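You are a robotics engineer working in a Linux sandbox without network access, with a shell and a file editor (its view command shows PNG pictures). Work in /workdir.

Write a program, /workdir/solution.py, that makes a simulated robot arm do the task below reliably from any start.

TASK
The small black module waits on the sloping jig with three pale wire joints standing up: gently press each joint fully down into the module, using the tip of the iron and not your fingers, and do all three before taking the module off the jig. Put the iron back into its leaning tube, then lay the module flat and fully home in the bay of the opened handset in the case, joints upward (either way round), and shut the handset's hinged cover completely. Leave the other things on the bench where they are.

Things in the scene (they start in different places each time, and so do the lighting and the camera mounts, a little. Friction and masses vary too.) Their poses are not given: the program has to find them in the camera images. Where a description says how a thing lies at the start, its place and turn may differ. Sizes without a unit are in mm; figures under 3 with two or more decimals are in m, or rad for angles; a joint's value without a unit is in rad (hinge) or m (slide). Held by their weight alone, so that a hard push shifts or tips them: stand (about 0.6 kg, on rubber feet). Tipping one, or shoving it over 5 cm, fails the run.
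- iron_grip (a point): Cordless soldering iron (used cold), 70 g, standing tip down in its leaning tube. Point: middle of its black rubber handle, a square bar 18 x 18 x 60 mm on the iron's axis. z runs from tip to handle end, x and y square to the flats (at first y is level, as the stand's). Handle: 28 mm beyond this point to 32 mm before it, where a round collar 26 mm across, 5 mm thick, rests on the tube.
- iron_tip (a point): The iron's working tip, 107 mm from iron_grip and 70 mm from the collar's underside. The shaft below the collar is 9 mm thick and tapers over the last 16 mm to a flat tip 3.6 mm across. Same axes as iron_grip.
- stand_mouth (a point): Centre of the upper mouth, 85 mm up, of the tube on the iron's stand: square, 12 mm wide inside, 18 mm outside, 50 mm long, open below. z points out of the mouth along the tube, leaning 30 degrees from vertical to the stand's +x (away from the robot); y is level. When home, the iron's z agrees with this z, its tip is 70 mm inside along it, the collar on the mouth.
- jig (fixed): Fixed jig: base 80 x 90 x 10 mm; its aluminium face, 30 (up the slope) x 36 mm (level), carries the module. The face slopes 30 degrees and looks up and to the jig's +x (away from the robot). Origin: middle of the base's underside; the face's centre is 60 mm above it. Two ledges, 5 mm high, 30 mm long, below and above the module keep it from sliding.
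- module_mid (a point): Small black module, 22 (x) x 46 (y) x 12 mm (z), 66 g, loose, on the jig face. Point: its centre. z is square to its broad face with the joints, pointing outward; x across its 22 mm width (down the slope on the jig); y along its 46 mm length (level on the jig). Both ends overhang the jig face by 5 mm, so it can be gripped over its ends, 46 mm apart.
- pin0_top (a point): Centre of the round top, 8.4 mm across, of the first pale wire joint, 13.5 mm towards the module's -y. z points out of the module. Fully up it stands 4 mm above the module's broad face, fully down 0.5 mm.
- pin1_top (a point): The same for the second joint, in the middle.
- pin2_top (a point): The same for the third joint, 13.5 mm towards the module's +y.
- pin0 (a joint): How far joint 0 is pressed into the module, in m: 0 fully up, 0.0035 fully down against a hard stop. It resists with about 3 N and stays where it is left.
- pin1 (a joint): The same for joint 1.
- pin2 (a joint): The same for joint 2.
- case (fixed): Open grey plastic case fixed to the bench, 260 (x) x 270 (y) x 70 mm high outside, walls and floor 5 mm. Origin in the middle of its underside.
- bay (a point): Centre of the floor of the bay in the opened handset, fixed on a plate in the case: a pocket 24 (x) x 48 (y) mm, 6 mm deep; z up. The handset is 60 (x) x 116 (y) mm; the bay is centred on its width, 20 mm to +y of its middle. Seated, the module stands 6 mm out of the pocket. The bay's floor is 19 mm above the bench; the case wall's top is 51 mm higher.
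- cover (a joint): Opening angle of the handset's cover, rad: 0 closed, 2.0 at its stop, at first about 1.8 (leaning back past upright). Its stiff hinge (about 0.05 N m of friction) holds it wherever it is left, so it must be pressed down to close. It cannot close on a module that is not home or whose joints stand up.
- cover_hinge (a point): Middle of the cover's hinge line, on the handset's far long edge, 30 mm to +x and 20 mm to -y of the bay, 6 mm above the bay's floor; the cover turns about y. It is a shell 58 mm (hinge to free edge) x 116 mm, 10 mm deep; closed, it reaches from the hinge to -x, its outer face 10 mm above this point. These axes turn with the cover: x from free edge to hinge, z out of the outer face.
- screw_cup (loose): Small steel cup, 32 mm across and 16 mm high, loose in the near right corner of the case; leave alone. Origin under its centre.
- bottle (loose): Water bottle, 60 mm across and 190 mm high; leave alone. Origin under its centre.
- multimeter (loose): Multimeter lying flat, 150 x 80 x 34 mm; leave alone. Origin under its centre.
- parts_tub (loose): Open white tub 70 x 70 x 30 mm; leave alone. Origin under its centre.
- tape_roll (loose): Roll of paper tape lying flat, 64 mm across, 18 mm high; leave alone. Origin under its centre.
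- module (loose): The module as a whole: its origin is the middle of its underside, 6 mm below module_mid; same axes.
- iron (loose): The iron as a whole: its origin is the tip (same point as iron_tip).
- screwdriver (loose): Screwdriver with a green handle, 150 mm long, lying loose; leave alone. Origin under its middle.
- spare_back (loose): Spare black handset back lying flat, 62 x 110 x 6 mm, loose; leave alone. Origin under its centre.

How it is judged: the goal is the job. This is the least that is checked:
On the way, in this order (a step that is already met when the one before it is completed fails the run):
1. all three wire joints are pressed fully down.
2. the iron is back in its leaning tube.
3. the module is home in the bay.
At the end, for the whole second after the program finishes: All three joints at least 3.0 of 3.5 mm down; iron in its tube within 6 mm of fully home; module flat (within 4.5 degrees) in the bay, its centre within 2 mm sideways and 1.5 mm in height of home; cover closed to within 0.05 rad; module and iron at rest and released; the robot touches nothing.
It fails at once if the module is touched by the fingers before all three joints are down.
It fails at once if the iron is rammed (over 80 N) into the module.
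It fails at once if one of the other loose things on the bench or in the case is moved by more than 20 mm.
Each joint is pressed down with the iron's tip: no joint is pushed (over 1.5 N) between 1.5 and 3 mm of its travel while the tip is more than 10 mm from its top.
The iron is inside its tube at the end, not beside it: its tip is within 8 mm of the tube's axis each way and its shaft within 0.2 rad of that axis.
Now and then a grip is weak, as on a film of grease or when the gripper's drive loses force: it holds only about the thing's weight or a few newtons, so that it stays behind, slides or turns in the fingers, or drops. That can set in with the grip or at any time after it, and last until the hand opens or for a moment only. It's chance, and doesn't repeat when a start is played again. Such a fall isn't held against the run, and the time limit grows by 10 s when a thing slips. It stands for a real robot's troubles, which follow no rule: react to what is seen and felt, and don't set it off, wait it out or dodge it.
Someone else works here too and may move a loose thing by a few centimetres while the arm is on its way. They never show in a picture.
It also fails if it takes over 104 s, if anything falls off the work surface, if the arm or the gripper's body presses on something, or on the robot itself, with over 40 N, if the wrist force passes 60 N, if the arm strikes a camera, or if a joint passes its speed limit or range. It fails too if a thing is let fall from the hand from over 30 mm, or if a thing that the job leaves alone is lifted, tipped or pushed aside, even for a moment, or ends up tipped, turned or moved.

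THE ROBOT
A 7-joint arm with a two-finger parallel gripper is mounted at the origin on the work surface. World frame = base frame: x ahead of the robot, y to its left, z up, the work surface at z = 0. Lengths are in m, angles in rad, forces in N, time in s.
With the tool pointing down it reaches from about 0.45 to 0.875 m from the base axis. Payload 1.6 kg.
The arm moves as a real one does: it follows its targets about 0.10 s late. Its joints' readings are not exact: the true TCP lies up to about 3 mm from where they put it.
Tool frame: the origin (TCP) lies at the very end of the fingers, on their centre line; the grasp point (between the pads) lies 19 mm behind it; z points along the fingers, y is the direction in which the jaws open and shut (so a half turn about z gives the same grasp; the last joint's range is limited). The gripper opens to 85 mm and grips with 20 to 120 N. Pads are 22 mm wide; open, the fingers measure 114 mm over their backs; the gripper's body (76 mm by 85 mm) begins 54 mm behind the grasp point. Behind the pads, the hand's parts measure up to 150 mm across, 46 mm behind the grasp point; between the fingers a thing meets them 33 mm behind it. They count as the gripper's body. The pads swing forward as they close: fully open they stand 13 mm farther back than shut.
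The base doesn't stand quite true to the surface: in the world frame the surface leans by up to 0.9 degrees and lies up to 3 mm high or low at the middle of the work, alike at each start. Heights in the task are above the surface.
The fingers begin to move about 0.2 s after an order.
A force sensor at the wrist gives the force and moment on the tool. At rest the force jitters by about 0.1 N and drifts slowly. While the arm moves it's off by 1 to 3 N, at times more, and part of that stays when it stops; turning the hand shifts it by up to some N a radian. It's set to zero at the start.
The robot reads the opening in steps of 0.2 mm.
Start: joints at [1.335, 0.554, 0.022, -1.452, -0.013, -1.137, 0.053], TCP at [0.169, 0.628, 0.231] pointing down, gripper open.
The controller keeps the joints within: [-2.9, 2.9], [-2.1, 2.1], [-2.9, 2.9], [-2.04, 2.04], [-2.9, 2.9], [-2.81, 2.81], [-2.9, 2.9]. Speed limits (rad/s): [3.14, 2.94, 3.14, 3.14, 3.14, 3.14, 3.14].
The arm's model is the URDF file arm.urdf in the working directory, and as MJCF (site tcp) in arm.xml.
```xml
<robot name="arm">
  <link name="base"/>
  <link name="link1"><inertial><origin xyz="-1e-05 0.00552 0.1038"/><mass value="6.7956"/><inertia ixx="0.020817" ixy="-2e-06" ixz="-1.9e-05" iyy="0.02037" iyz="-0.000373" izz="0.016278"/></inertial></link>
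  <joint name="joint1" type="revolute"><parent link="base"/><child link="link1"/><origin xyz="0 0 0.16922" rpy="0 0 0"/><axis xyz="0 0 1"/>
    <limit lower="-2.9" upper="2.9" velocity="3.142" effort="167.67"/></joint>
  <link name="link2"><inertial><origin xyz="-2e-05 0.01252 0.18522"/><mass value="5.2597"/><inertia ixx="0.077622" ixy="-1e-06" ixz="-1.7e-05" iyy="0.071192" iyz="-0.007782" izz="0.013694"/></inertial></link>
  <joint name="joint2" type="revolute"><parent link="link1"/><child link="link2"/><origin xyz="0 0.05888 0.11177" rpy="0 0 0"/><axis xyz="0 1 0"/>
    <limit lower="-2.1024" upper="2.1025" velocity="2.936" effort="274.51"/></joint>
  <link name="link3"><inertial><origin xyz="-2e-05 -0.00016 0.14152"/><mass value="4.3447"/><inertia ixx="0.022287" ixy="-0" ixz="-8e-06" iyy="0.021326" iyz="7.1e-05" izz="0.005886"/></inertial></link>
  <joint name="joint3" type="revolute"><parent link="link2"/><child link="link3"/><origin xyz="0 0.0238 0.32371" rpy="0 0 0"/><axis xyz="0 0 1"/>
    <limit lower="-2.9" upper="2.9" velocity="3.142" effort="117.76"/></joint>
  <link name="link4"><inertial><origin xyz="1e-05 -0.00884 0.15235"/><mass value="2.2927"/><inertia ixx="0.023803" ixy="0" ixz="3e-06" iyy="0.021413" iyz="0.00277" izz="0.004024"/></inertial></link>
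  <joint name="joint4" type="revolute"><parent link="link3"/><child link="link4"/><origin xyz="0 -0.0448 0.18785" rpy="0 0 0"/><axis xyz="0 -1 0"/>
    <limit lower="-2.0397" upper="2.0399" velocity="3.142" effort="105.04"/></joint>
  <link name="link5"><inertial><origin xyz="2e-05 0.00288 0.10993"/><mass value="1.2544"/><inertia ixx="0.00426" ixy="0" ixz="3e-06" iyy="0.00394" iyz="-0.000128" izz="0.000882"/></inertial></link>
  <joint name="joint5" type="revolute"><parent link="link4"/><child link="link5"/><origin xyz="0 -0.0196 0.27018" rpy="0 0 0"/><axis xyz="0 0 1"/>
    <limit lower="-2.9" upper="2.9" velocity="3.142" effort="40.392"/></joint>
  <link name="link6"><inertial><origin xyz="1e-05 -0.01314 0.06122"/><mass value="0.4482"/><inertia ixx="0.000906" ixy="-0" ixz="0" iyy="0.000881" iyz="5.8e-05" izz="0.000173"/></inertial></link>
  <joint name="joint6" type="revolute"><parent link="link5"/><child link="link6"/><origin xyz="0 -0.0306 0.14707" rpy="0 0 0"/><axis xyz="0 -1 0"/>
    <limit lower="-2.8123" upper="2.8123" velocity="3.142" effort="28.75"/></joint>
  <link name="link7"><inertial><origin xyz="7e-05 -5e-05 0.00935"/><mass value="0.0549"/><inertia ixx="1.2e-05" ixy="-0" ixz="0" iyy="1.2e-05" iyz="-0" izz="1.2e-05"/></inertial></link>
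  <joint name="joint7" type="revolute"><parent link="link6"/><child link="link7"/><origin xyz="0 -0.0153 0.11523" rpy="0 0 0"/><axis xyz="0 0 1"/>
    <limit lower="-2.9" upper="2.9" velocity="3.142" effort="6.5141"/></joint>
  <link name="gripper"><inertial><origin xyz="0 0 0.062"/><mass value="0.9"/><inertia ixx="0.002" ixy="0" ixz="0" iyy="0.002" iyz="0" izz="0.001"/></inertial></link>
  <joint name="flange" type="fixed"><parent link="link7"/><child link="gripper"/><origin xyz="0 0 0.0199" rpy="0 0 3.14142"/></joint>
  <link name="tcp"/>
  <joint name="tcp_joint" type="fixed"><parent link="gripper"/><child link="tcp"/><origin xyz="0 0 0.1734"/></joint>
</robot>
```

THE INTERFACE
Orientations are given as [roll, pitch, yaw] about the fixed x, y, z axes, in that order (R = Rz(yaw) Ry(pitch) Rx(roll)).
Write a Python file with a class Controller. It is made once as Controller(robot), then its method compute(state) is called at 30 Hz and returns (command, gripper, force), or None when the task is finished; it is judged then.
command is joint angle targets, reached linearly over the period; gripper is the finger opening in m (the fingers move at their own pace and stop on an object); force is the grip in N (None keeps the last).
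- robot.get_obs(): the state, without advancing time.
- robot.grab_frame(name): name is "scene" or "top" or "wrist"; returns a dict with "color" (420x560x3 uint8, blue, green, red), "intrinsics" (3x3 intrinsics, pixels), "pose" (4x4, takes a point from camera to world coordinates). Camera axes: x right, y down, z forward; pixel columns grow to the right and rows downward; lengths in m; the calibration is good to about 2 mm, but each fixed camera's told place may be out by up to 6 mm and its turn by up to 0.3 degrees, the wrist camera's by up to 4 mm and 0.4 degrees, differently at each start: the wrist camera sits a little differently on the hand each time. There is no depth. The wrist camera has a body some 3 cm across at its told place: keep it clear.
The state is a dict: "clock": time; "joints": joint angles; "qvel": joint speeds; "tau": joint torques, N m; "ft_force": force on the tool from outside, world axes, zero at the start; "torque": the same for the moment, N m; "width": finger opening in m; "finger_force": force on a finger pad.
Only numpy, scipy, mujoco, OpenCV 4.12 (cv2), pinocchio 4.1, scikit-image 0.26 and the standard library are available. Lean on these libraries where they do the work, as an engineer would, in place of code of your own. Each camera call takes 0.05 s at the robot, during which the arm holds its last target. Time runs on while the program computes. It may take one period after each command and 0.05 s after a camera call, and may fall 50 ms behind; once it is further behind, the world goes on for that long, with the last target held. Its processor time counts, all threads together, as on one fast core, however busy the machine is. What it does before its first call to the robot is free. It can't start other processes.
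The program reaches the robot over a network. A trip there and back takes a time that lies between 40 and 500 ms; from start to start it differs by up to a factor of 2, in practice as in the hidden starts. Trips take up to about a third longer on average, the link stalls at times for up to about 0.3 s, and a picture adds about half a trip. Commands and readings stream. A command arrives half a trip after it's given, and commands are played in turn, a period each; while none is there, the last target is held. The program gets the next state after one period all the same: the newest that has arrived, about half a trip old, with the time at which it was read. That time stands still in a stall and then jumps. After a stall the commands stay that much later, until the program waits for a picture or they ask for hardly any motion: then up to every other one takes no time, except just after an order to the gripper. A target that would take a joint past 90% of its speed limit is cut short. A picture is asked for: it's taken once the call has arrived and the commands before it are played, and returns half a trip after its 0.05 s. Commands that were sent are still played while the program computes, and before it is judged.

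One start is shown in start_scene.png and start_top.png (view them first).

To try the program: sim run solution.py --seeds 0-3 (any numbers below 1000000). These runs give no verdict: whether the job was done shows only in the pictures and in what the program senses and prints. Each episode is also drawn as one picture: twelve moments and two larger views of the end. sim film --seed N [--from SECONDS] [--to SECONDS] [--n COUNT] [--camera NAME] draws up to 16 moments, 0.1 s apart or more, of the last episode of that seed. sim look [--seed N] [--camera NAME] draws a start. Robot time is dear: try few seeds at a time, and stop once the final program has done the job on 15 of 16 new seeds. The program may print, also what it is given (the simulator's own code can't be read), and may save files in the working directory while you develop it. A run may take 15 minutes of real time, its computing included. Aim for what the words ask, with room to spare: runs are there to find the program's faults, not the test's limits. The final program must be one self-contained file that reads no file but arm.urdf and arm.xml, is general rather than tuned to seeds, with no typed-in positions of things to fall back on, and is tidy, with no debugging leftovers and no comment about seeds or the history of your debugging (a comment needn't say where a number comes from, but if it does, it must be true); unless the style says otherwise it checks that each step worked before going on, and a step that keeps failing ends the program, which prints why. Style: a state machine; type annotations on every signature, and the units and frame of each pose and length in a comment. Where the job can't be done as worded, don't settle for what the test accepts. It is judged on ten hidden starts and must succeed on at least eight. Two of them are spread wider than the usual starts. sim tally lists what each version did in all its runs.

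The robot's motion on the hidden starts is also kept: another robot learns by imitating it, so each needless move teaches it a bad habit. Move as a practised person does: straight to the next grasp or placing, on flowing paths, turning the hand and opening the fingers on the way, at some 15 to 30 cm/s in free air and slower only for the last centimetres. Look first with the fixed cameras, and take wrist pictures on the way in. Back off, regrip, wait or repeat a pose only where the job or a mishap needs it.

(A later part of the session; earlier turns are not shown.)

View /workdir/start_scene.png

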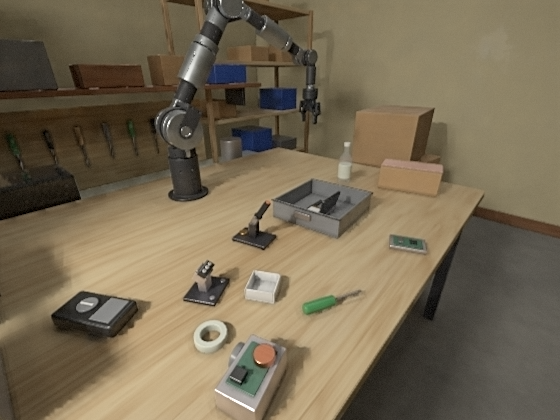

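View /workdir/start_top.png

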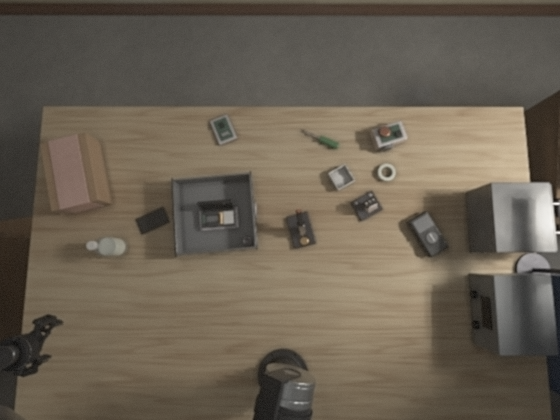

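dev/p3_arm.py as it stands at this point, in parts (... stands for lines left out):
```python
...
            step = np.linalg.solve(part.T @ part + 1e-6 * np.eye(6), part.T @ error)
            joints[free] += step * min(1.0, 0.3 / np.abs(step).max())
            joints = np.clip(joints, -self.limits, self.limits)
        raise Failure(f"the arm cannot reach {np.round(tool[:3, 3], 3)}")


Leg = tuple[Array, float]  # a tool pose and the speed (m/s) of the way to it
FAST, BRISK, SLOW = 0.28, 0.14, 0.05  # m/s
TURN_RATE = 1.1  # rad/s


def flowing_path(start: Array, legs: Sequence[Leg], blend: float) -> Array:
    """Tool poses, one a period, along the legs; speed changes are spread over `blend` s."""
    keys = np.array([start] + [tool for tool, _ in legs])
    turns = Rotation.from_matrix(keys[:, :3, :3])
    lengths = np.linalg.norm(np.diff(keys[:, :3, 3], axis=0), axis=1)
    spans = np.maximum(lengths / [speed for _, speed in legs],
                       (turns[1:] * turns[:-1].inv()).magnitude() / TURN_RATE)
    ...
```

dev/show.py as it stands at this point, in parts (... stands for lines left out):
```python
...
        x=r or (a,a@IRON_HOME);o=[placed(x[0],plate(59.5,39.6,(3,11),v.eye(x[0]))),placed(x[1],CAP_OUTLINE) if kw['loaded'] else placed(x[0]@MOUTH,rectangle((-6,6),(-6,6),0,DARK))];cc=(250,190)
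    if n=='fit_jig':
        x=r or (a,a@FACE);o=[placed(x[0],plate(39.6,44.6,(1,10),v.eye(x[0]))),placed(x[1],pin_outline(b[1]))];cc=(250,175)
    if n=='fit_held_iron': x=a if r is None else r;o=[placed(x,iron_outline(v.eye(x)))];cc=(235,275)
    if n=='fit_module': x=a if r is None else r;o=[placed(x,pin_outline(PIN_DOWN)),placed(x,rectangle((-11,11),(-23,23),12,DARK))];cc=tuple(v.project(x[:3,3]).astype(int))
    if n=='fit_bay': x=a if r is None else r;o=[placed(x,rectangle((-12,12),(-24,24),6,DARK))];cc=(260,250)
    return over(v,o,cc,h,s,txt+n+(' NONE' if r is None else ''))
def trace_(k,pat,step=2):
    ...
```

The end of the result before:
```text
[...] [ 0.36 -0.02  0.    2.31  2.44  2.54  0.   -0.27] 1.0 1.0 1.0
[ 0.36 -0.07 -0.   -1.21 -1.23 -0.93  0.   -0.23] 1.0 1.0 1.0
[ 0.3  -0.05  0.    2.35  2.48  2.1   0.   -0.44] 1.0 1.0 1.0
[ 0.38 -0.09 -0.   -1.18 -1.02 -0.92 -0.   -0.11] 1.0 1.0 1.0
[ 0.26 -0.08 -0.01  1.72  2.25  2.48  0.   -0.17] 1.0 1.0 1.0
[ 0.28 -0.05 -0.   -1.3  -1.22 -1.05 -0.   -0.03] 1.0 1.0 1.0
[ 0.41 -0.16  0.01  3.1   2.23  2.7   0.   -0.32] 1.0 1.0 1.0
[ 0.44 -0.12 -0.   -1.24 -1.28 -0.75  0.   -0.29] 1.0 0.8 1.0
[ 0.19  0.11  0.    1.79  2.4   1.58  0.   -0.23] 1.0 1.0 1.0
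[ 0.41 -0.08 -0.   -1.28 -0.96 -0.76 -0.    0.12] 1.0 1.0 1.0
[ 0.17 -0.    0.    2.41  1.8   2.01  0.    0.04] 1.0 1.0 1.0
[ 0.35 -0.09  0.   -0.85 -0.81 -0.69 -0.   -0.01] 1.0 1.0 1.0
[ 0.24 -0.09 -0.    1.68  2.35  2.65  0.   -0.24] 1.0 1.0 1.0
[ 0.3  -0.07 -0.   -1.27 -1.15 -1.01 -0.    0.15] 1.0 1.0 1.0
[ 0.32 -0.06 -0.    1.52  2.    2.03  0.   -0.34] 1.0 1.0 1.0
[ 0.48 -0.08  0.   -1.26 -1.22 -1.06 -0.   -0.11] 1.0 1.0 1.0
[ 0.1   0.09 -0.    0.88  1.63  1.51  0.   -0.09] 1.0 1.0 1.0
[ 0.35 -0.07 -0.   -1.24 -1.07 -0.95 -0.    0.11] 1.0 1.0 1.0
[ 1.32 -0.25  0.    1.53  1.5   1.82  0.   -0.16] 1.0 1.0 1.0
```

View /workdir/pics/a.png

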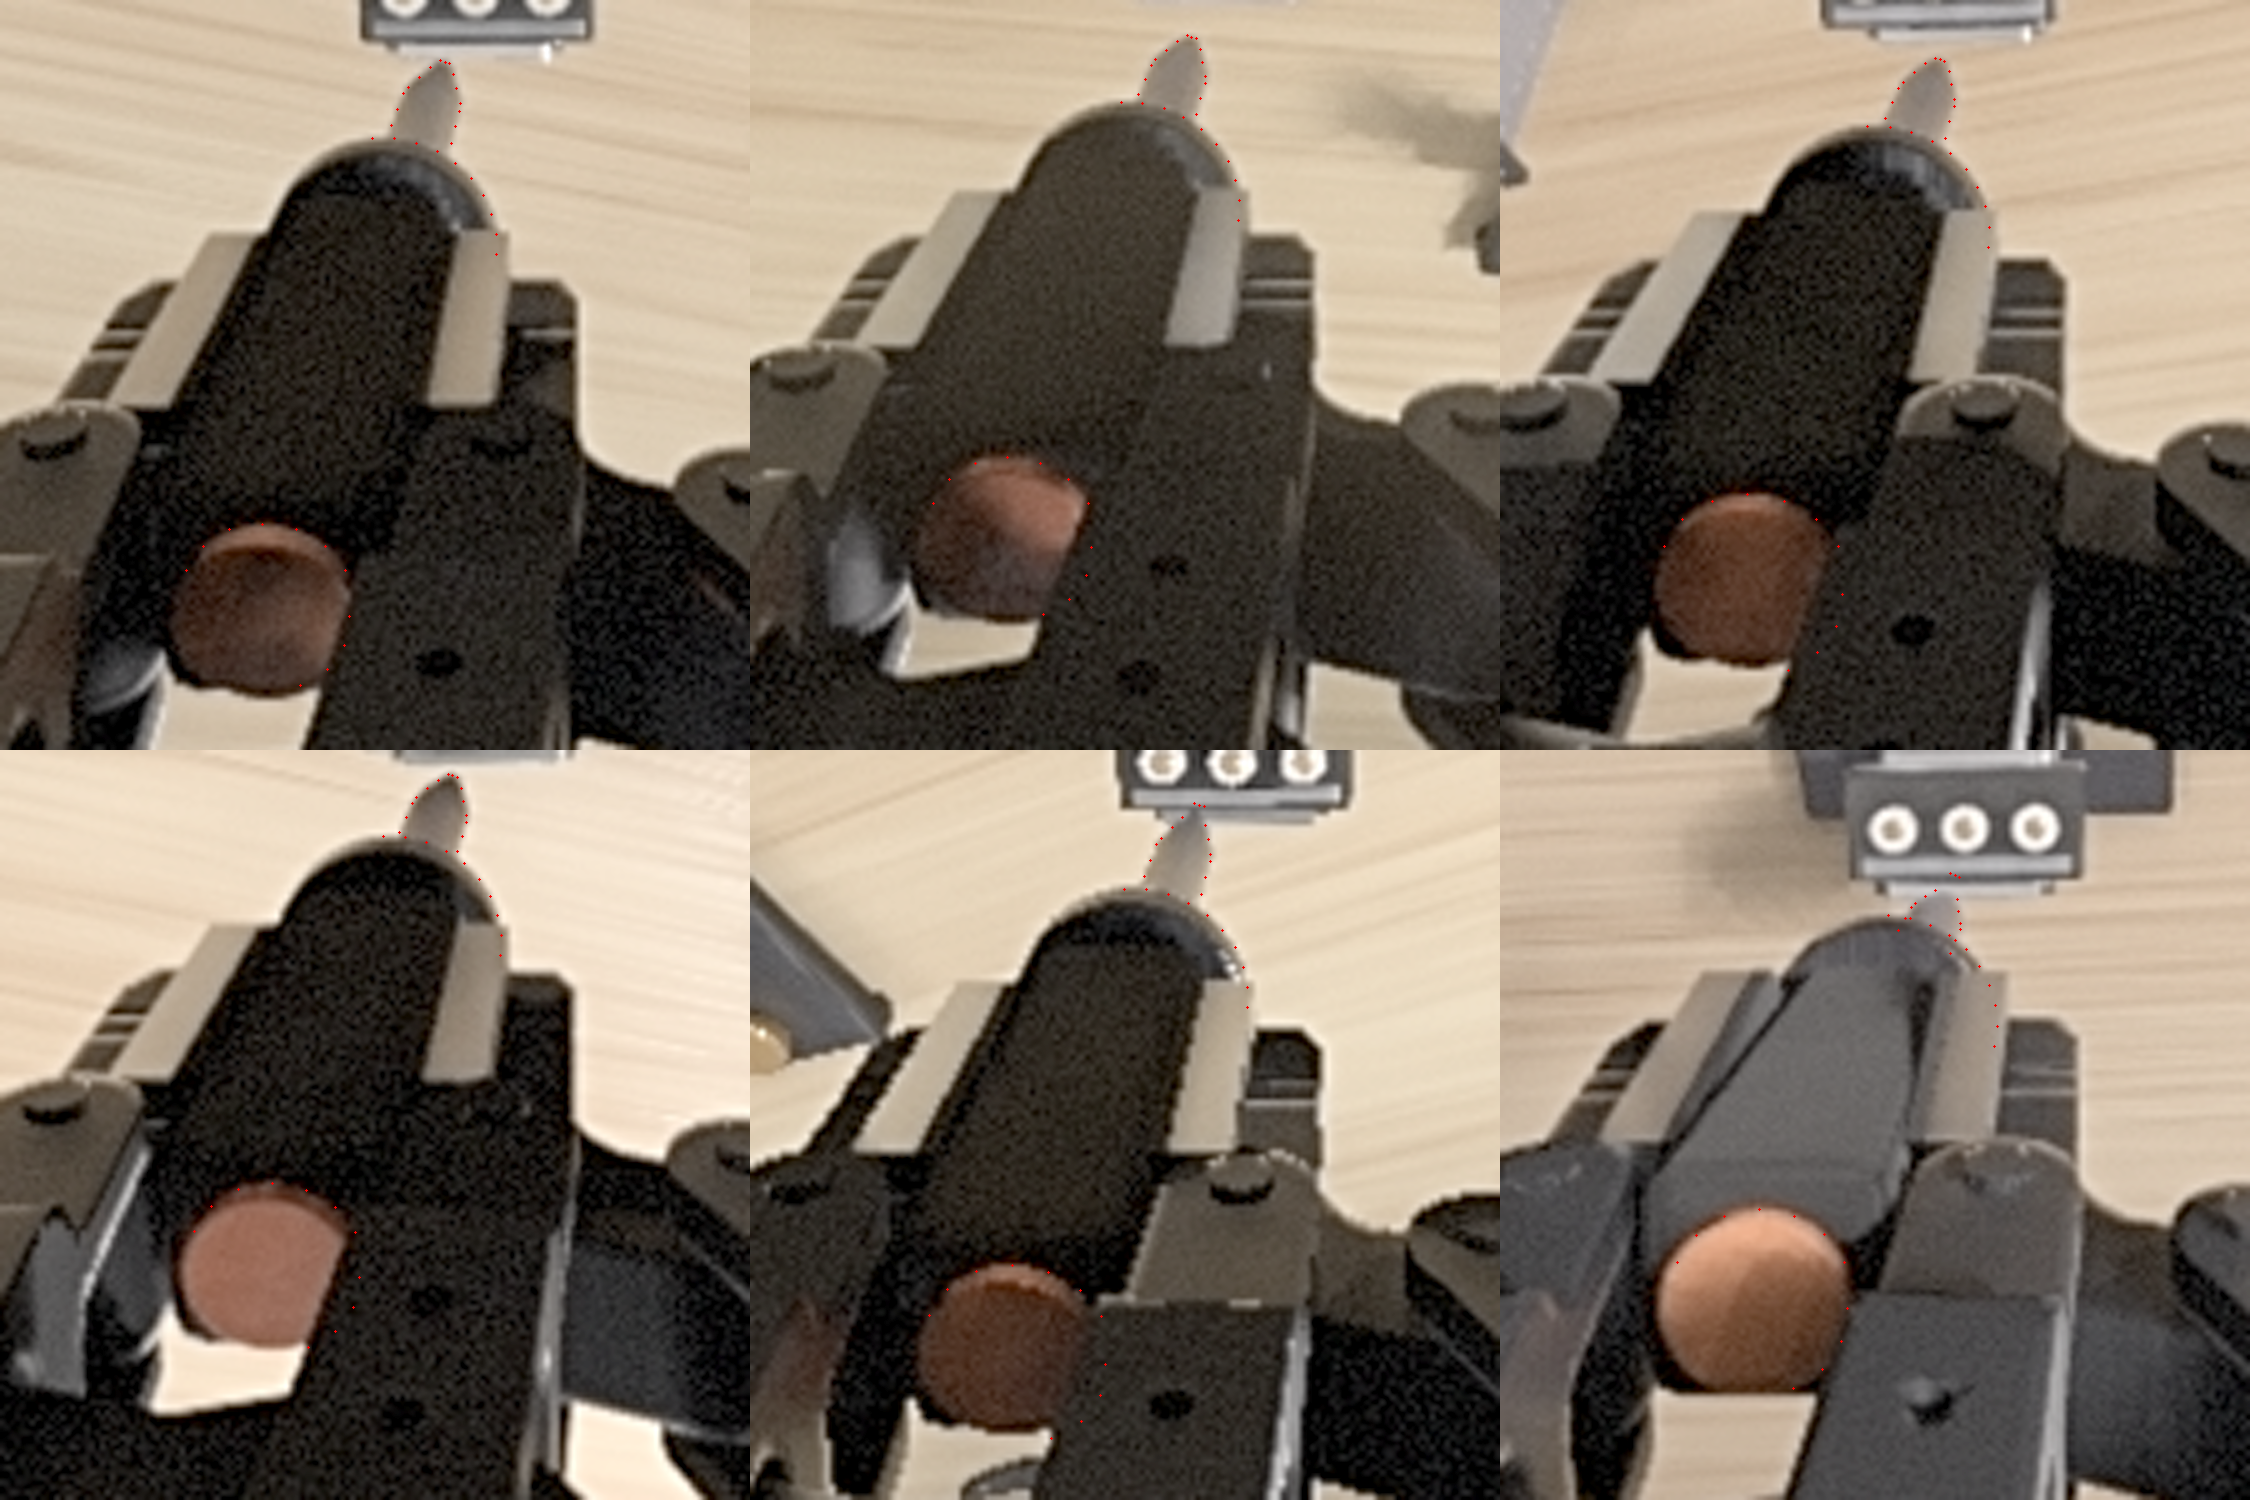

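```bash
cd /workdir/dev; export OMP_NUM_THREADS=1 OPENBLAS_NUM_THREADS=1; python - <<'E'
from ed import *
sub('p1_vision.py','''    height: float = 0.0  # m, world z of its origin
''','''    height: float = 0.0  # m, world z of its origin
    room: Vector = (-0.6, 0.0, 0.6)  # rad; turns that its patch has room for, to score them alike
''','''    # The patch has room for other turns too, so that scores compare fairly between turns.
''','',"for yaw in (-0.6, 0.0, 0.6)])","for yaw in sketch.room])",
"WORK_AREA =",'''FALLEN_IRON_SKETCH = Sketch([(carry(IRON_LYING, corners), colour)
                             for corners, colour in IRON_SOLIDS], WOOD, 0.004, ())
FALLEN_MODULE_SKETCH = Sketch(MODULE_SOLIDS[1:], BLACK, 0.012, ())
WORK_AREA =''',
"HANDLE_WIDTH =","# The iron on its collar and handle end, in a level frame under its handle with x to the tip.\nIRON_LYING = pose(z=0.011, pitch=-np.pi / 2 - 0.065) @ pose(z=-HANDLE)\nHANDLE_WIDTH =",
"rough search, fixed cameras","rough search by sketches")
open('p1_vision.py','a').write('''def sightings(view: View, sketch: Sketch, around: Array) -> list[Array]:
    """Likeliest level poses, at any turn, of a thing that fell near a world point (m)."""
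    lens = np.array([[200.0, 0, 150], [0, 200.0, 150], [0, 0, 1]])
    found = []
    for yaw in np.radians(np.arange(0, 360, 8)):
        upright = pose(*view.camera[:3, 3], yaw=yaw) @ FACING
        warp = lens @ upright[:3, :3].T @ view.camera[:3, :3] @ np.linalg.inv(view.intrinsics)
        plan = View(cv2.warpPerspective(view.image, warp, (300, 300), borderValue=WOOD),
                    lens, upright)
        found.append(match_near(plan, sketch, pose(*around[:2], sketch.height, yaw=yaw), 110))
    return [frame for _, frame in sorted(found, key=itemgetter(0), reverse=True)[:10]]


''')
block('p2_edges.py',"def fit(view","def pad_outline",'''def nearest_edges(view: View, outline: Array, reach: float) -> tuple[Array, Array, Array]:
    """Per outline point: the best edge pixel within `reach` pixels, its normal, its strength."""
    pixels, normals = trace(view, outline)
    slides = np.linspace(-reach, reach, 31)[:, None]
    steps = contrast(view, pixels + slides[..., None] * normals, 0.7 * normals, outline)
    best = (steps * np.exp(-0.3 * (slides / reach) ** 2)).argmax(0)
    return pixels + slides[best] * normals, normals, steps.max(0)


def fit(views: Sequence[View], model: Callable[[Array], Array], spread: Vector,
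        reaches: Vector = (5, 3, 1.5)) -> tuple[Array, Array]:
    """Fit the parameters of a world outline to the pictures' edges.

    `spread` is each parameter's prior deviation from zero and `reaches` the shrinking
    search distances in pixels. Returns the parameters and which points lie on an edge.
    """
    def gaps(scaled: Array) -> Array:
        points = model(scaled * spread)[:, 0]
        return ((np.vstack([view.project(points) for view in views]) - found) * normals).sum(1)

    def residuals(scaled: Array) -> Array:
        errors = gaps(scaled) * strong / (0.3 * reach)
        return np.r_[np.sign(errors) * np.sqrt(np.log1p(errors ** 2)), scaled]

    guess = np.zeros(len(spread))
    for reach in reaches:
        edges = [nearest_edges(view, model(guess * spread), reach) for view in views]
        found, normals, strength = map(np.concatenate, zip(*edges))
        strong = strength > 12
        guess = least_squares(residuals, guess, ftol=1e-3, max_nfev=10).x
    return guess * spread, strong & (np.abs(gaps(guess)) < 1.0)


def fit_pose(views: Sequence[View], outline: Array, frame: Array, spread: Vector,
             reaches: Vector = (5, 3, 1.5)) -> tuple[float, Array]:
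    """Share of a rigid outline that is seen, and its pose, fitted from near pose `frame`."""
    change, seen = fit(views, lambda p: placed(frame @ pose(*p), outline), spread, reaches)
    return float(seen.mean()), frame @ pose(*change)


''')
block('p2_edges.py',"    change, seen = fit(view, lambda p: placed(start @ pose(*p), pads)","ON_BENCH =",'''    seen, told = fit_pose([view], pads, start, [0.003, 0.003, 0.003, 0.001, 0.001, 0.003])
    return np.linalg.inv(told) @ view.camera if seen > 0.6 else None


''')
s=open('p2_edges.py').read().replace("= fit(view, ","= fit([view], ");open('p2_edges.py','w').write(s)
sub('p2_edges.py',"(0.060, 0.005, 2 * TURNS)","(0.070, 0.005, 2 * TURNS)","135, 6.9, RED","135, 6.8, RED",
"def fit_bay(",'''def standing_pins(view: View, module: Array) -> list[float]:
    """The y (m, module frame) of each joint that the picture shows well above the module."""
    def model(p: Array) -> Array:
        tops = [circle(0, y / MM, (PIN_DOWN + rise) / MM, 4.3, LIGHT)[4:13]
                for y, rise in zip(PIN_Y, p[3:])]
        return placed(module @ pose(p[0], p[1], yaw=p[2]), np.vstack([STRIPE, *tops]))

    change, _ = fit([view], model, [0.002, 0.002, 0.02, 0.004, 0.004, 0.004], (2.5, 2, 1.5))
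    return [y for y, rise in zip(PIN_Y, change[3:]) if rise > 0.0017]


def fit_bay(''',"# iron frame\n\n\ndef fit_stand","# iron frame\nSTRIPE = np.vstack([line((-6.6, -20, 12.2), (-6.6, 20, 12.2), LIGHT),  # module frame\n                    line((-9.5, 20, 12.2), (-9.5, -20, 12.2), LIGHT)])\n\n\ndef fit_stand")
block('p2_edges.py',"    change, seen = fit([view], lambda p: placed(bay @",None,'''    seen, bay = fit_pose([view], marks, bay, ON_BENCH)
    return bay if seen > 0.6 and len(marks) > 50 else None


def iron_outline(eye: Array) -> Array:
    """The iron's edges as seen from `eye` (m); both in the iron's frame."""
    along = eye[2] - CAP > 0.6 * np.hypot(eye[0], eye[1])  # seen from behind its cap
    bare, count = (34, 3) if along else (66, 8)  # mm of the shaft in sight
    shaft = np.vstack([line((0, -4.3, bare), (0, -4.3, 16), NOT_WOOD, count),
                       line((0, -4.3, 16), (0, -1.7, 0), NOT_WOOD, 3),
                       line((1, -1, 0), (1, 1, 0), NOT_WOOD, 3),
                       line((0, 1.7, 0), (0, 4.3, 16), NOT_WOOD, 3),
                       line((0, 4.3, 16), (0, 4.3, bare), NOT_WOOD, count)])
    if along:
        arc = circle(0, 0, COLLAR / MM, 12.9, NOT_WOOD)[np.arange(-1, 4)]
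        collar = np.vstack([arc, placed(pose(yaw=-np.pi / 16), arc)])
        handle = CAP_OUTLINE[np.arange(-2, 7)]  # the part that the hand leaves in sight
    else:
        collar = np.vstack([line((0, -12.9, 75), (0, -12.9, 70), NOT_WOOD, 2),
                            line((0, -12.9, 70), (8, -10, 70), NOT_WOOD, 2),
                            line((8, 10, 70), (0, 12.9, 70), NOT_WOOD, 2),
                            line((0, 12.9, 70), (0, 12.9, 75), NOT_WOOD, 2)])
        left, right = (-8 if side * eye[1] > 0.009 else 8 for side in (-1, 1))
        handle = np.vstack([line((left, -8.8, 135), (left, -8.8, 77), NOT_WOOD, 8),
                            line((right, 8.8, 77), (right, 8.8, 135), NOT_WOOD, 8)])
    facing = pose(yaw=np.arctan2(eye[1], eye[0]))
    return np.vstack([placed(facing, np.vstack([shaft, collar])), handle])


def fit_held_iron(view: View, iron: Array) -> Optional[Array]:
    """Pose of the iron between the pads, where it may have slid or turned from pose `iron`."""
    pivot = pose(z=HANDLE, roll=np.pi / 2)  # iron frame; its xy plane is that of the pads
    back = np.linalg.inv(pivot)

    def outline(frame: Array) -> Array:
        edges = iron_outline(view.eye(frame @ back))
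        return placed(back, edges[np.abs(edges[:, 0, 2] - 0.105) > 0.028])  # pads hide the rest

    def trial(turn: float, reach: float, step: float, turns: Array) -> tuple[float, Array]:
        start = iron @ pivot @ pose(yaw=turn)
        start = search(view, outline(start), start, reach, step, turns)
        return fit_pose([view], outline(start), start,
                        [0.002, 0.001, 0.0004, 0.005, 0.001, 0.03], (3, 2, 1.5))

    seen, found = trial(0.0, 0.0, 0.001, TURNS / 6)
    if seen < 0.75:
        slipped = [trial(turn, 0.028, 0.002, TURNS / 2)
                   for turn in np.radians(np.arange(-30, 41, 10))]
        seen, found = max([(seen + 0.15, found), *slipped], key=itemgetter(0))
    return found @ back if seen > 0.6 else None


def fit_fallen_iron(views: Sequence[View], spot: Array) -> tuple[float, Array]:
    """Share seen and pose of an iron lying near the level pose `spot` (see IRON_LYING)."""
    outline = placed(IRON_LYING, iron_outline(views[0].eye(spot @ IRON_LYING)))
    spot = search(views[0], outline, spot, 0.008, 0.002, TURNS / 1.5)
    seen, spot = fit_pose(views, outline, spot, [0.005, 0.005, 0.003, 0.001, 0.05, 0.1])
    return seen, spot @ IRON_LYING


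def fit_module(views: Sequence[View], module: Array) -> tuple[float, Array]:
    """Share seen and pose of the module, joints pressed, from a pose a few mm off."""
    pins = pin_outline(PIN_DOWN)
    module = search(views[0], pins, module, 0.006, 0.001, TURNS / 1.5)
    seen, module = fit_pose(views, pins, module, [0.003, 0.003, 0.002, 0.005, 0.005, 0.03],
                            (3, 2, 1.5))
    # The stripe, on either side, shows a tilt too coarsely to be heeded unless it is large.
    tilted_seen, tilted = max(
        (fit_pose(views, placed(pose(z=-PIN_DOWN, yaw=yaw), np.vstack([pins, STRIPE])),
                  module @ pose(z=PIN_DOWN), [0.002, 0.002, 0.002, 0.1, 0.2, 0.03], (2, 1.5))
         for yaw in (0, np.pi)), key=itemgetter(0))
    if tilted_seen > 0.8 and tilted[:3, 2] @ module[:3, 2] < np.cos(0.12):
        module = tilted @ pose(z=-PIN_DOWN)
    return seen, module


''')
sub('p3_arm.py','''        raise Failure(f"the arm cannot reach {np.round(tool[:3, 3], 3)}")
''','''        raise Failure(f"the arm cannot reach {np.round(tool[:3, 3], 3)}")

    def posture(self, tool: Array) -> Optional[Array]:
        """Joint angles, clear of their limits, for a tool pose with the hand at any turn."""
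        wrist = carry(tool, self.WRIST)
        for spin in (0.0, -2.0, 2.0) if self.reaches(tool) else ():
            with suppress(Failure):
                joints = self.solve(tool, np.array([np.arctan2(wrist[1], wrist[0]),
                                                    0.7, 0, -1.4, 0, -1.1, spin]))
                if np.all(np.abs(joints[4:]) < (2.0, 2.7, 2.75)) and joints[5] < -0.25:
                    return joints
        return None
''')
sub('p1_vision.py',"from dataclasses","from contextlib import suppress\nfrom dataclasses")
f='p4_ctl.py'
sub(f,"    DONE = auto()","    FETCH_IRON = auto()\n    FETCH_MODULE = auto()\n    DONE = auto()",
"STIFFNESS = 8000.0  # N/m, of the arm when its target lies inside something solid\n","",
"State.CLOSE_COVER: self.close_cover}\n        state, visits = State.SURVEY, Counter()","State.CLOSE_COVER: self.close_cover,\n            State.FETCH_IRON: self.fetch_iron, State.FETCH_MODULE: self.fetch_module}\n        state, visits = State.SURVEY, Counter()",
"                state = yield from steps[state]()\n","                following = yield from steps[state]()\n                self.repeats = self.repeats + 1 if following is state else 0\n                state = following\n",
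'        self.trouble = ""\n','        self.tried: set[float] = set()  # joints that may be partly or wholly down already\n        self.repeats = 0  # of the present state, in a row\n        self.trouble = ""\n',
"IRON_GRIP, MODULE_GRIP =","OVERHEAD = 0.22  # m, world z of the TCP at which the hand and the iron clear the work\nIRON_GRIP, MODULE_GRIP =")
block(f,"    def move(","    def via(",'''    def move(self, *legs: Leg, blend: float = 0.5, blocked: Callable[[], bool] = bool) -> Motion:
        """Flow along the legs. False, after stopping, if `blocked` holds or the load is lost."""
        path = flowing_path(self.target, legs, blend)
        for index, tool in enumerate(path):
            if self.lost() or blocked():
                rest = self.tool() if blocked() else path[min(index + 2, len(path) - 1)]
                for share in (0.3, 0.35, 0.45, 0.6, 1.0):
                    yield from self.step_to(between_poses(self.target, rest, share))
                return False
            yield from self.step_to(tool)
        return not self.lost()

    def overhead(self, tool: Array) -> list[Leg]:
        """Legs up, across and down to a tool pose, turning the hand the way its joints allow."""
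        start, end = self.via(self.target, OVERHEAD), self.via(tool, OVERHEAD)
        goal = self.arm.posture(tool)
        if goal is None:
            raise Failure(f"the arm cannot reach {np.round(tool[:3, 3], 3)}")
        across = np.linspace(self.arm.solve(start, self.joints), self.arm.solve(end, goal), 9)
        return [(self.arm.tool(joints), 0.22) for joints in across] + [(tool, 0.22)]

''')
sub(f,"    def lost(self)",'''    def pushed(self, limit: float) -> Callable[[], bool]:
        """A test for the force having changed from now by more than `limit` (N)."""
        free = self.wrench()[:3]
        return lambda: bool(np.linalg.norm(self.sensed["ft_force"] - free) > limit)

    def regauge(self, thing: Array, tool: Array) -> float:
        """Take the grasp from the poses in one picture; returns how far (m) the thing moved."""
        moved = (thing - tool @ np.linalg.inv(self.grasp))[:3, 3]
        self.grasp = np.linalg.inv(thing) @ tool
        return float(np.linalg.norm(moved))

    def lost(self)''')
block(f,"    # ------------------------------------------------------------ states",None,'''    # ------------------------------------------------------------ states of the job

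    def survey_bench(self) -> Step:
        """Find the things with the fixed cameras and the wrist camera's place on the hand."""
        layout = survey(self.picture("top"), self.picture("scene"))
        if layout is None:
            yield from self.wait(0.2)
            return self.setback("the stand, the jig or the handset is not in sight", State.SURVEY)
        self.stand, self.jig, self.bay = layout
        self.look(calibrate=True)
        return State.TAKE_IRON

    def iron_tools(self, iron: Array) -> list[Array]:
        """Tool poses on the stowed iron's axis: gripping it, looking at it, having drawn it."""
        return self.first_in_reach(lambda lean: [iron @ pose(z=out) @ iron_grasp(lean)
                                                 for out in (0.0, 0.07, 0.105)])

    def take_iron(self) -> Step:
        """Look at the iron from just behind its handle, then slide over the handle and grip."""
        _, lookout, _ = self.iron_tools(self.stand @ IRON_HOME)
        self.opening = OPEN
        yield from self.move(*swing(self.target, lookout), (lookout, FAST), blend=0.7)
        view, tool = self.look(calibrate=True)
        found = fit_stand(view, self.stand, hand_screens(tool, OPEN), loaded=True)
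        if found is None:
            return self.setback("the iron is not seen in its tube",
                                State.FETCH_IRON if self.repeats else State.TAKE_IRON)
        self.stand, iron = found
        if not self.standing:
            return State.TAKE_MODULE
        gripping, _, _ = self.iron_tools(iron)
        self.grasp = np.linalg.inv(iron) @ gripping
        self.opening = AROUND_HANDLE
        yield from self.move((iron @ pose(z=0.06) @ self.grasp, BRISK), (gripping, BRISK),
                             blend=0.4)
        if (yield from self.close_on(HANDLE_WIDTH, IRON_GRIP)):
            return State.PRESS_JOINTS
        yield from self.release(AROUND_HANDLE)
        return self.setback("the fingers missed the handle", State.TAKE_IRON)

    def drawn_back(self) -> list[Leg]:
        """The leg, if one is needed, along the iron's axis until its tip clears jig and stand."""
        iron = self.target @ np.linalg.inv(self.grasp)
        way = (0.118 - iron[2, 3]) / iron[2, 2]
        return [(self.via(iron @ pose(z=way) @ self.grasp), BRISK)] if way > 0.01 else []

    def press_joints(self) -> Step:
        """Carry the iron to the jig, see tip and joints in one picture, and press each joint."""
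        face = self.jig @ FACE
        lookout, = self.first_in_reach(
            lambda lean: [face @ pose(-0.011, 0, 0.058, pitch=-lean) @ self.grasp])
        if not (yield from self.move(*self.drawn_back(), (lookout, FAST))):
            return self.iron_lost()
        view, tool = self.look()
        iron = fit_held_iron(view, tool @ np.linalg.inv(self.grasp))
        found = fit_jig(view, self.jig, [], PIN_UP)
        slipped = iron is not None and self.regauge(iron, tool) > 0.012
        if slipped or self.repeats > 1:
            return self.setback("the iron needs a fresh grip", State.STOW_IRON)
        if iron is None or found is None:
            return self.setback("the tip or the joints cannot be made out", State.PRESS_JOINTS)
        self.jig, module = found
        attitude = np.linalg.inv(module) @ iron  # the iron in the module's frame
        stand_y = carry(np.linalg.inv(module), self.stand[:3, 3])[1]
        start = PIN_UP + 0.003  # m, module frame z at which a stroke begins
        for y in sorted(self.standing, reverse=bool(stand_y < 0)):
            over, near = (module @ shifted(attitude, (0, y, z) - attitude[:3, 3]) @ self.grasp
                          for z in (start + 0.003, start))
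            rise = max(0.0, (over - self.target)[:3, 3] @ module[:3, 2])
            yield from self.move((shifted(self.target, rise * module[:3, 2]), SLOW),
                                 (over, 0.1), (near, 0.025), blend=0.25)
            home = yield from self.press(module, fresh=y not in self.tried)
            self.tried.add(y)
            if not home:
                return self.setback("a joint did not go home", State.PRESS_JOINTS)
            self.standing.remove(y)
            start = self.held(module)[2] + PIN_UP - PIN_DOWN + 0.0012
        return State.STOW_IRON

    def press(self, module: Array, fresh: bool) -> Motion:
        """Press the joint under the tip; True if it met its stop, after giving way if `fresh`."""
        normal, start = module[:3, 2], self.target
        yield from self.wait(0.8, lambda: np.linalg.norm((self.tool() - start)[:3, 3]) < 0.003)
        free = self.wrench()[:3]
        depth, met = 0.0, np.inf  # m below the start: the target, and where the joint was met
        for _ in range(round(7 / PERIOD)):
            reached = (start - self.tool())[:3, 3] @ normal
            force = (self.sensed["ft_force"] - free) @ normal
            met = min(met, reached) if force > 1.5 else np.inf
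            if force > 6.5:
                at_stop = -0.006 < self.held(module)[2] - PIN_DOWN < 0.0028
                return at_stop and (reached - met > 0.002 or not fresh)
            if self.lost() or self.held(module)[2] < PIN_DOWN - 0.006:
                break
            speed = 0.009 if depth < met + PIN_UP - PIN_DOWN + 0.0007 else 0.0015
            depth = max(depth, min(depth + speed * PERIOD, reached + (0.0033 if fresh else 0.0018)))
            yield from self.step_to(shifted(start, -depth * normal))
        return False

    def stowing_spin(self) -> float:
        """The turn (rad) about the tube's axis at which the arm can insert the iron as held."""
        efforts = {}
        for spin in np.radians([0, 90, -90, 110, -110, 160, -160, 180]):
            ends = [self.arm.posture(self.stand @ MOUTH @ pose(z=z, yaw=spin) @ self.grasp)
                    for z in (0.02, -COLLAR)]
            if all(joints is not None for joints in ends):
                room = self.clearance(self.arm.tool(ends[1]))
                efforts[spin] = np.abs(ends[0] - self.joints).sum() + 10 * (room < 0)
                if efforts[spin] < 4:
                    break
        return min(efforts, key=efforts.get, default=0.0)

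    def stow_iron(self) -> Step:
        """See tip and stand in one picture, slide the iron down the tube and let it go."""
        spin = self.stowing_spin()
        lookout = self.via(self.stand @ MOUTH @ pose(-0.006, 0, 0.038, yaw=spin) @ self.grasp)
        turning = np.linalg.norm(log3(lookout[:3, :3].T @ self.target[:3, :3])) > 1.3
        lying = (self.target @ np.linalg.inv(self.grasp))[2, 2] < 0.5
        legs = self.overhead(lookout) if turning or lying else [*self.drawn_back(), (lookout, FAST)]
        if not (yield from self.move(*legs)):
            return self.iron_lost()
        view, tool = self.look()
        iron = fit_held_iron(view, tool @ np.linalg.inv(self.grasp))
        found = fit_stand(view, self.stand, hand_screens(tool, HANDLE_WIDTH), loaded=False)
        self.stand = self.stand if found is None else found[0]
        slipped = iron is not None and self.regauge(iron, tool) > 0.012
        if not self.repeats and (slipped or iron is None or found is None):
            return self.setback("the tip or the tube is not seen where expected", State.STOW_IRON)
        aim = ((0, 0), (0, 0), (0.004, 0), (-0.004, 0), (0, 0.004), (0, -0.004))[self.repeats]
        mouth, free = self.stand @ MOUTH @ pose(yaw=spin), self.wrench()
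        legs = [(mouth @ pose(*place) @ self.grasp, speed) for place, speed in (
            ((*aim, 0.016), BRISK), ((*aim, 0.0025), SLOW), ((*aim, -0.0065), 0.012),
            ((0, 0, -0.016), SLOW), ((0, 0, 0.003 - COLLAR), 0.09))]
        if (yield from self.move(*legs, blend=0.3, blocked=self.pushed(6.0))):
            yield from self.touch(-mouth[:3, 2], 0.003, 2.0, free)
        if self.lost():
            return self.iron_lost()
        if self.held(mouth)[2] > 0.012 - COLLAR:
            return self.setback("the iron does not slide into the tube", State.STOW_IRON)
        yield from self.release(AROUND_MODULE)
        if not (self.standing or spin or self.repeats):
            return State.TAKE_MODULE
        yield from self.move((self.via(self.target @ pose(z=-0.06)), BRISK))
        if spin:
            yield from self.move(*self.overhead(self.iron_tools(self.stand @ IRON_HOME)[1]))
        return State.TAKE_IRON

    def take_module(self) -> Step:
        """See that all joints are down, then grip the module's ends near its top."""
        face = self.jig @ FACE
        gripping, lookout = self.first_in_reach(
            lambda lean: [face @ pose(z=out) @ module_grasp(lean) for out in (0.0, 0.045)])
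        self.grasp = np.linalg.inv(face) @ gripping
        self.opening = AROUND_MODULE
        legs = [(lookout, FAST)]
        if np.linalg.norm(self.held(face)[:2]) > 0.04:
            legs[:0] = [(self.via(self.target @ pose(z=(self.target[2, 3] - 0.175) / 0.85)), 0.2),
                        (self.via(lookout @ pose(z=-0.05), 0.165), FAST)]
        yield from self.move(*legs)
        view, tool = self.look()
        found = fit_jig(view, self.jig, hand_screens(tool, self.opening), PIN_DOWN)
        if found is None:
            return self.setback("the module is not seen on the jig",
                                State.FETCH_MODULE if self.repeats else State.TAKE_MODULE)
        self.jig, module = found
        self.standing = standing_pins(view, module) if self.tried else []
        if self.standing:
            yield from self.move(*self.overhead(self.iron_tools(self.stand @ IRON_HOME)[1]))
            return self.setback("a joint still stands up", State.TAKE_IRON)
        self.tried.clear()
        yield from self.move((module @ pose(z=0.012) @ self.grasp, BRISK),
                             (module @ self.grasp, SLOW), blend=0.4)
        if (yield from self.close_on(MODULE_LENGTH, MODULE_GRIP)):
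            return State.SEAT_MODULE
        yield from self.release(AROUND_MODULE)
        return self.setback("the fingers missed the module", State.TAKE_MODULE)

    def seat_module(self) -> Step:
        """Carry the module over the bay, see both in one picture, and lower it to the floor."""
        lookout = self.bay @ pose(-0.004, 0, 0.034) @ self.grasp
        legs = [(lookout, 0.2)]
        if np.linalg.norm(self.held(self.bay)[:2]) > 0.025:
            past_iron = gap_to_path(carry(self.stand @ IRON_HOME, np.array([0, 0, HANDLE])),
                                    self.target[:3, 3], lookout[:3, 3]) < 0.13
            height = 0.19 if past_iron else 0.125  # m, world z of the TCP
            lifted = self.target @ pose(z=-0.012)
            legs[:0] = [(lifted, SLOW), (self.via(lifted, height), 0.2),
                        (self.via(lookout @ pose(-0.005), height), FAST)]
        if not (yield from self.move(*legs)):
            return self.module_lost()
        view, tool = self.look()
        seen, module = fit_module([view], tool @ np.linalg.inv(self.grasp))
        bay = fit_bay(view, self.bay,
                      [*hand_screens(tool, MODULE_LENGTH), carry(module, MODULE_SOLIDS[0][0])])
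        if seen < 0.6 or bay is None:
            return self.setback("the module or the bay cannot be made out", State.SEAT_MODULE)
        self.regauge(module, tool)
        self.bay, free = bay, self.wrench()
        aim = np.zeros(2)  # m, bay frame
        for _ in range(4):
            yield from self.move((bay @ pose(*aim, 0.008) @ self.grasp, 0.08), blend=0.3)
            yield from self.touch(-bay[:3, 2], 0.008, 2.5, free)
            if self.lost():
                return self.module_lost()
            if self.held(bay)[2] < 0.0035:
                yield from self.release(AROUND_MODULE)
                return State.CHECK_MODULE
            yield from self.wait(0.2)
            rim = contact_spot(self.wrench() - free, bay, FLANGE + self.grasp[2, 3])
            aim -= 0.0009 * np.clip(rim / (0.009, 0.02), -1, 1)
        return self.setback("the module catches on the bay's rim", State.SEAT_MODULE)

    def check_module(self) -> Step:
        """Rise to the cover's height and see that the module lies flat and home."""
        yield from self.move((self.target @ pose(z=-0.03), BRISK),
                             (self.bay @ pose(0.008, -0.005, 0.082) @ FACING, 0.2), blend=0.4)
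        view, _ = self.look()
        bay = fit_bay(view, self.bay, [carry(self.bay, box((-13, 13), (-24, 24), (0, 12)))])
        self.bay = self.bay if bay is None else bay
        seen, module = fit_module([view], self.bay)
        seat = np.linalg.inv(self.bay) @ module
        if seen < 0.6 or np.abs(seat[:3, 3]).max() > 0.0018 or seat[2, 2] < np.cos(0.1):
            return self.setback("the module is not home in the bay", State.FETCH_MODULE)
        return State.CLOSE_COVER

    def close_cover(self) -> Step:
        """Reach behind the cover with shut fingers, sweep it over and press it to its stop."""
        hinge, free = self.bay @ HINGE, self.wrench()

        def pushing(angle: float) -> Array:
            """Tool pose with the pads' near corner on the cover's outer face at this angle."""
            spot = carry(pose(pitch=angle), np.array([-0.046, 0, 0.010]))
            return hinge @ pose(*spot + (0.011, 0, 0)) @ FACING

        self.opening = 0.0
        legs = [(hinge @ pose(0.04, 0, 0.078) @ FACING, 0.2),
                (hinge @ pose(0.052, 0, 0.042) @ FACING, BRISK)]
        legs += [(pushing(angle), 0.09 if angle > 0.3 else 0.03)
                 for angle in np.linspace(1.6, 0.08, 13)]
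        swept = yield from self.move(*legs, blend=0.3, blocked=self.pushed(10.0))
        stopped = swept and (yield from self.touch(-hinge[:3, 2], 0.003, 5.0, free))
        height = carry(np.linalg.inv(hinge), self.tool()[:3, 3])[2]
        yield from self.move((self.target @ pose(z=-0.05), BRISK), blend=0.4)
        if not stopped or height > 0.0127:
            return self.setback("the cover does not shut", State.CLOSE_COVER)
        return State.DONE

    # ------------------------------------------------------------ mishaps

    def iron_lost(self) -> State:
        """Where to look for an iron that has left the fingers."""
        by_tube = np.linalg.norm(self.held(self.stand @ MOUTH)[:2]) < 0.015
        self.opening, self.held_width = OPEN, 0.0
        return self.setback("the iron has left the fingers",
                            State.TAKE_IRON if by_tube else State.FETCH_IRON)

    def module_lost(self) -> State:
        """Where to look for a module that has left the fingers."""
        by_jig = np.linalg.norm(self.held(self.jig @ FACE)) < 0.05
        self.opening, self.held_width = OPEN, 0.0
        return self.setback("the module has left the fingers",
                            State.TAKE_MODULE if by_jig else State.FETCH_MODULE)

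    def clearance(self, tool: Array) -> float:
        """Rough gap (m) between the hand, at pose `tool`, and the jig, the tube and the case."""
        balls = np.array([(0, 0, -95, 45), (0, 45, -60, 25), (0, -45, -60, 25), (0, 0, -160, 45),
                          (0, 0, -240, 55), (69, 24, -143, 22)]) * MM  # tool frame x, y, z, radius
        fixtures = [(self.jig, (0.02, 0.025, 0.075)), (self.stand, (0.022, 0.015, 0.085)),
                    (self.bay @ pose(0.012, -0.02, -BAY_HEIGHT), (0.145, 0.15, 0.07))]
        gaps = []
        for frame, half in fixtures:
            outside = np.abs(carry(np.linalg.inv(frame) @ tool, balls[:, :3])) - half
            gaps.append(np.linalg.norm(np.maximum(outside, 0), axis=1) - balls[:, 3])
        return float(np.min(gaps))

    def look_down(self) -> Generator[Command, None, tuple[View, Array]]:
        """A picture from above where the hand last held something, and that world point (m)."""
        side = ((0, 0), (0.07, 0.07), (0.07, -0.07), (-0.07, 0))[self.repeats % 4]
        around = self.last_held + (*side, 0)
        radius, bearing = np.hypot(*around[:2]), np.arctan2(around[1], around[0])
        self.opening = OPEN
        yield from self.move(*self.overhead(
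            pose(yaw=bearing) @ pose(max(radius - 0.05, 0.42), 0, 0.2) @ FACING))
        return self.look()[0], around

    def pick_up(self, thing: Array, width: float, force: float) -> Motion:
        """Come down warily on a fallen thing at pose `thing` and grip it, `width` (m) wide."""
        gripping = thing @ self.grasp
        self.opening = width + 0.018
        if (yield from self.move((shifted(gripping, (0, 0, 0.025)), 0.08), (gripping, 0.012),
                                 blocked=self.pushed(5.0))):
            if (yield from self.close_on(width, force)):
                return True
            yield from self.release(width + 0.018)
        return False

    def fetch_iron(self) -> Step:
        """Pick up a fallen iron aslant, to put it in its tube."""
        wide, around = yield from self.look_down()
        seen, iron = max((fit_fallen_iron([wide], spot)
                          for spot in sightings(wide, FALLEN_IRON_SKETCH, around)),
                         key=itemgetter(0))
        if seen < 0.45:
            return self.setback("the fallen iron is not in sight", State.FETCH_IRON)
        grasps = [pose(z=HANDLE, roll=skew) @ pose(pitch=slant) @ FACING
                  for slant in (0.87, 1.1, 1.3) for skew in (0, 0.2, -0.2, 0.4, -0.4)]
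        standoff = (0, 0, 0.07) + 0.03 * iron[:3, 2]  # m, world
        self.grasp = next((grasp for grasp in grasps if self.clearance(iron @ grasp) > 0 and all(
            self.arm.posture(shifted(iron @ grasp, way)) is not None
            for way in ((0, 0, 0), standoff))), None)
        if self.grasp is None:
            raise Failure("the iron lies where the hand cannot get at it")
        yield from self.move(*self.overhead(shifted(iron @ self.grasp, standoff)))
        seen, iron = fit_fallen_iron([self.look()[0], wide], iron @ np.linalg.inv(IRON_LYING))
        if seen < 0.35 or not (yield from self.pick_up(iron, HANDLE_WIDTH, IRON_GRIP)):
            return self.setback("the fallen iron was not picked up", State.FETCH_IRON)
        slant = np.arcsin(-self.grasp[0, 2])  # the closing pads have turned any skew away
        self.grasp = pose(z=HANDLE, pitch=slant) @ FACING
        return State.STOW_IRON

    def fetch_module(self) -> Step:
        """Pick up a module that has fallen, joints upward, or that sits askew in the bay."""
        wide, around = yield from self.look_down()
        seen, module = max((fit_module([wide], spot)
                            for spot in sightings(wide, FALLEN_MODULE_SKETCH, around)),
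                           key=itemgetter(0))
        if seen < 0.75:
            return self.setback("the module is not in sight with its joints upward",
                                State.FETCH_MODULE)
        if module[:3, 0] @ self.target[:3, 0] < 0:
            module = module @ pose(yaw=np.pi)
        module = pose(*module[:3, 3], yaw=heading(module))
        self.grasp = module_grasp(0.0)
        yield from self.move(*self.overhead(module @ pose(z=0.075) @ self.grasp)[-1:])
        near = self.look()[0]
        sight = (module - wide.camera)[:3, 3] / (module - wide.camera)[2, 3]
        seen, module = max((fit_module([near, wide], shifted(module, rise * sight))
                            for rise in np.arange(-0.016, 0.025, 0.008)), key=itemgetter(0))
        if seen < 0.6 or not (yield from self.pick_up(module, MODULE_LENGTH, MODULE_GRIP)):
            return self.setback("the fallen module was not picked up", State.FETCH_MODULE)
        return State.SEAT_MODULE
''')
sub(f,"yield from self.move(*self.overhead(module @ pose(z=0.075) @ self.grasp)[-1:])","yield from self.move((module @ pose(z=0.085) @ self.grasp, 0.2))",
"self.told_mount = np.eye(4)  #","self.told_mount: Optional[Array] = None  #",
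'''        tool = view.camera @ np.linalg.inv(self.told_mount)
        if calibrate and (error := fit_mount(view, tool, self.sensed["width"])) is not None:
            self.mount_error = error
''','''        if self.told_mount is None:
            self.told_mount = np.linalg.inv(self.tool()) @ view.camera
        tool = view.camera @ np.linalg.inv(self.told_mount)
        if calibrate and self.sensed["width"] > OPEN - MM:
            error = fit_mount(view, tool, self.sensed["width"])
            self.mount_error = self.mount_error if error is None else error
''',
"        self.standing = list(PIN_Y)","        self.last_held = np.zeros(3)  # m, world; where that thing was last known to be\n        self.standing = list(PIN_Y)",
"        return next(self.commands, None)","        if self.held_width and not self.lost():\n            self.last_held = self.tool()[:3, 3]\n        return next(self.commands, None)",
"        self.look(calibrate=True)\n        return State.TAKE_IRON","        self.last_held = self.stand[:3, 3]\n        self.look(calibrate=True)\n        return State.TAKE_IRON",
'''        if found is None:
            return self.setback("the module is not seen on''','''        if found is None:
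            self.last_held = face[:3, 3]
            return self.setback("the module is not seen on''')
block('tail.py',"def wrap(n):","Base=",'''def wrap(n):
    f=globals()[n]
    def g(view,a,*b,**k):
        r=f(view,a,*b,**k);v=view[0] if isinstance(view,list) else view;x=r;ex=''
        if isinstance(view,list): x=r[1];ex='seen %.2f'%r[0]
        elif isinstance(r,tuple): x=r[0];ex=pr(np.linalg.inv(r[0]@(FACE if n=='fit_jig' else IRON_HOME))@r[1])
        if not hasattr(v,'u8'): v.u8=v.image.astype(np.uint8)
        CALLS.append((n,(v.u8,v.intrinsics,v.camera),a,b,k,x if isinstance(view,list) else r))
        if n!='fit_mount' and not(isinstance(view,list) and r[0]<.4): print('   ',n,None if x is None else pr(np.linalg.inv(a)@x),ex, 'z %.1f'%(x[2,3]*1e3) if x is not None else '')
        return r
    globals()[n]=g
for n in ('fit_mount','fit_stand','fit_jig','fit_bay','fit_held_iron','fit_module','fit_fallen_iron'): wrap(n)
''')
sub('tail.py',"def press(s,m,*a):","def press(s,m,**a):","super().press(m,*a)","super().press(m,**a)",",contact_spot(s.wrench()-a[3],s.bay,FLANGE+.0045)*1e3","")
sub('show.py',"    if n=='fit_bay'","    if n=='fit_fallen_iron': o=[placed(r,iron_outline(v.eye(r)))];cc=tuple(np.clip(v.project(carry(r,np.array([0,0,.07]))),0,419).astype(int));h,s=75,3\n    if n=='fit_bay'")
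E
sh build.sh; cat > t5.py <<'E'
from show import *
import time
for k in range(10):
    o=[]
    for n,v,a,b,kw,r in rl(k)[2]:
        v=mk(v)
        if n=='fit_held_iron': t=time.time();x=fit_held_iron(v,a);o+=[pr(np.linalg.inv(a)@x),'%.2f'%(time.time()-t)]
        if n=='fit_module': s,x=fit_module([v],a);o+=[pr(np.linalg.inv(a)@x)]
        if n=='fit_jig': o+=[len(standing_pins(v,r[1]))]
    print(k,*o)
E
python t5.py
```

```text
0 [-0.7  0.2  0.6 -0.   0.4 -0. ] 0.01 2 [ 3.1 -0.  -0.2 -0.  -0.2 -0. ] 0.01 0 [ 0.1  0.4  0.2  0.  -0.1 -0.1] [ 0.6 -0.4 -1.4 -0.  -0.  -0.2]
1 [-0.7  0.6  0.4  0.1  0.3 -0. ] 0.01 3 [-0.   0.  -0.7 -0.1 -0.  -0. ] 0.01 0 [ 0.   0.4 -0.7  0.  -0.1 -0. ] [ 0.5 -0.4 -0.3  0.  -0.   0.1]
2 [-0.4  0.2  0.7 -0.1  0.3  0. ] 0.01 3 [-0.3  0.1 -0.7 -0.1  0.1 -0. ] 0.01 0 [ 0.   0.4 -0.7  0.  -0.1 -0.1] [ 0.2 -0.3 -0.8  0.  -0.   0.1]
3 [-2.7  0.4 -0.3  0.   1.2  0. ] 0.01 3 [-0.3  0.1 -0.5 -0.   0.  -0. ] 0.01 0 [-0.3  0.6 -1.1  0.  -0.1 -0. ] [ 0.4 -0.4 -0.6  0.  -0.   0. ]
4 [-0.9 -0.4 -1.  -0.1  0.3  0. ] 0.01 3 [ 0.1  0.  -1.1 -0.  -0.3  0. ] 0.01 0 [ 0.1  0.3 -0.5  0.  -0.1  0.4] [ 0.1 -0.6 -0.9 -0.  -0.  -0.4]
5 [-0.8 -0.1  0.2 -0.2  0.4  0. ] 0.01 3 [-0.7  0.3 -0.9  0.   0.1  0. ] 0.01 0 [-0.6  0.6 -1.6  0.  -0.1 -0.2] [ 0.8 -0.7 -0.6  0.  -0.  -0.4]
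6 [-0.6  0.2  0.7 -0.   0.2  0. ] 0.01 3 [-0.2 -0.  -1.  -0.1  0.1 -0. ] 0.01 0 [ 0.5  0.3  0.3  0.1 -0.1 -0.1] [ 0.  -0.1 -1.2  0.  -0.   0.1]
7 [-0.6  0.2  0.9 -0.2  0.6  0. ] 0.01 3 [-0.2  0.2 -0.5 -0.   0.5  0. ] 0.01 0 [ 0.   0.5 -0.7  0.  -0.1  0. ] [ 0.4 -0.5 -0.9  0.  -0.  -0.1]
8 [-0.8 -0.   0.3 -0.1  0.3  0. ] 0.01 3 [ 0.4 -0.1 -0.3 -0.1 -0.3  0. ] 0.01 0 [-0.2  0.3 -0.6  0.  -0.1 -0. ] [ 0.3 -0.1 -0.6 -0.  -0.  -0.5]
9 [-1.  -0.   0.7 -0.1  0.6  0. ] 0.01 3 [-0.1  0.  -0.8 -0.1 -0.1  0. ] 0.01 0 [-0.1  0.4 -0.6  0.  -0.1  0. ] [ 0.4 -0.4 -0.5  0.  -0.  -0.2]
```

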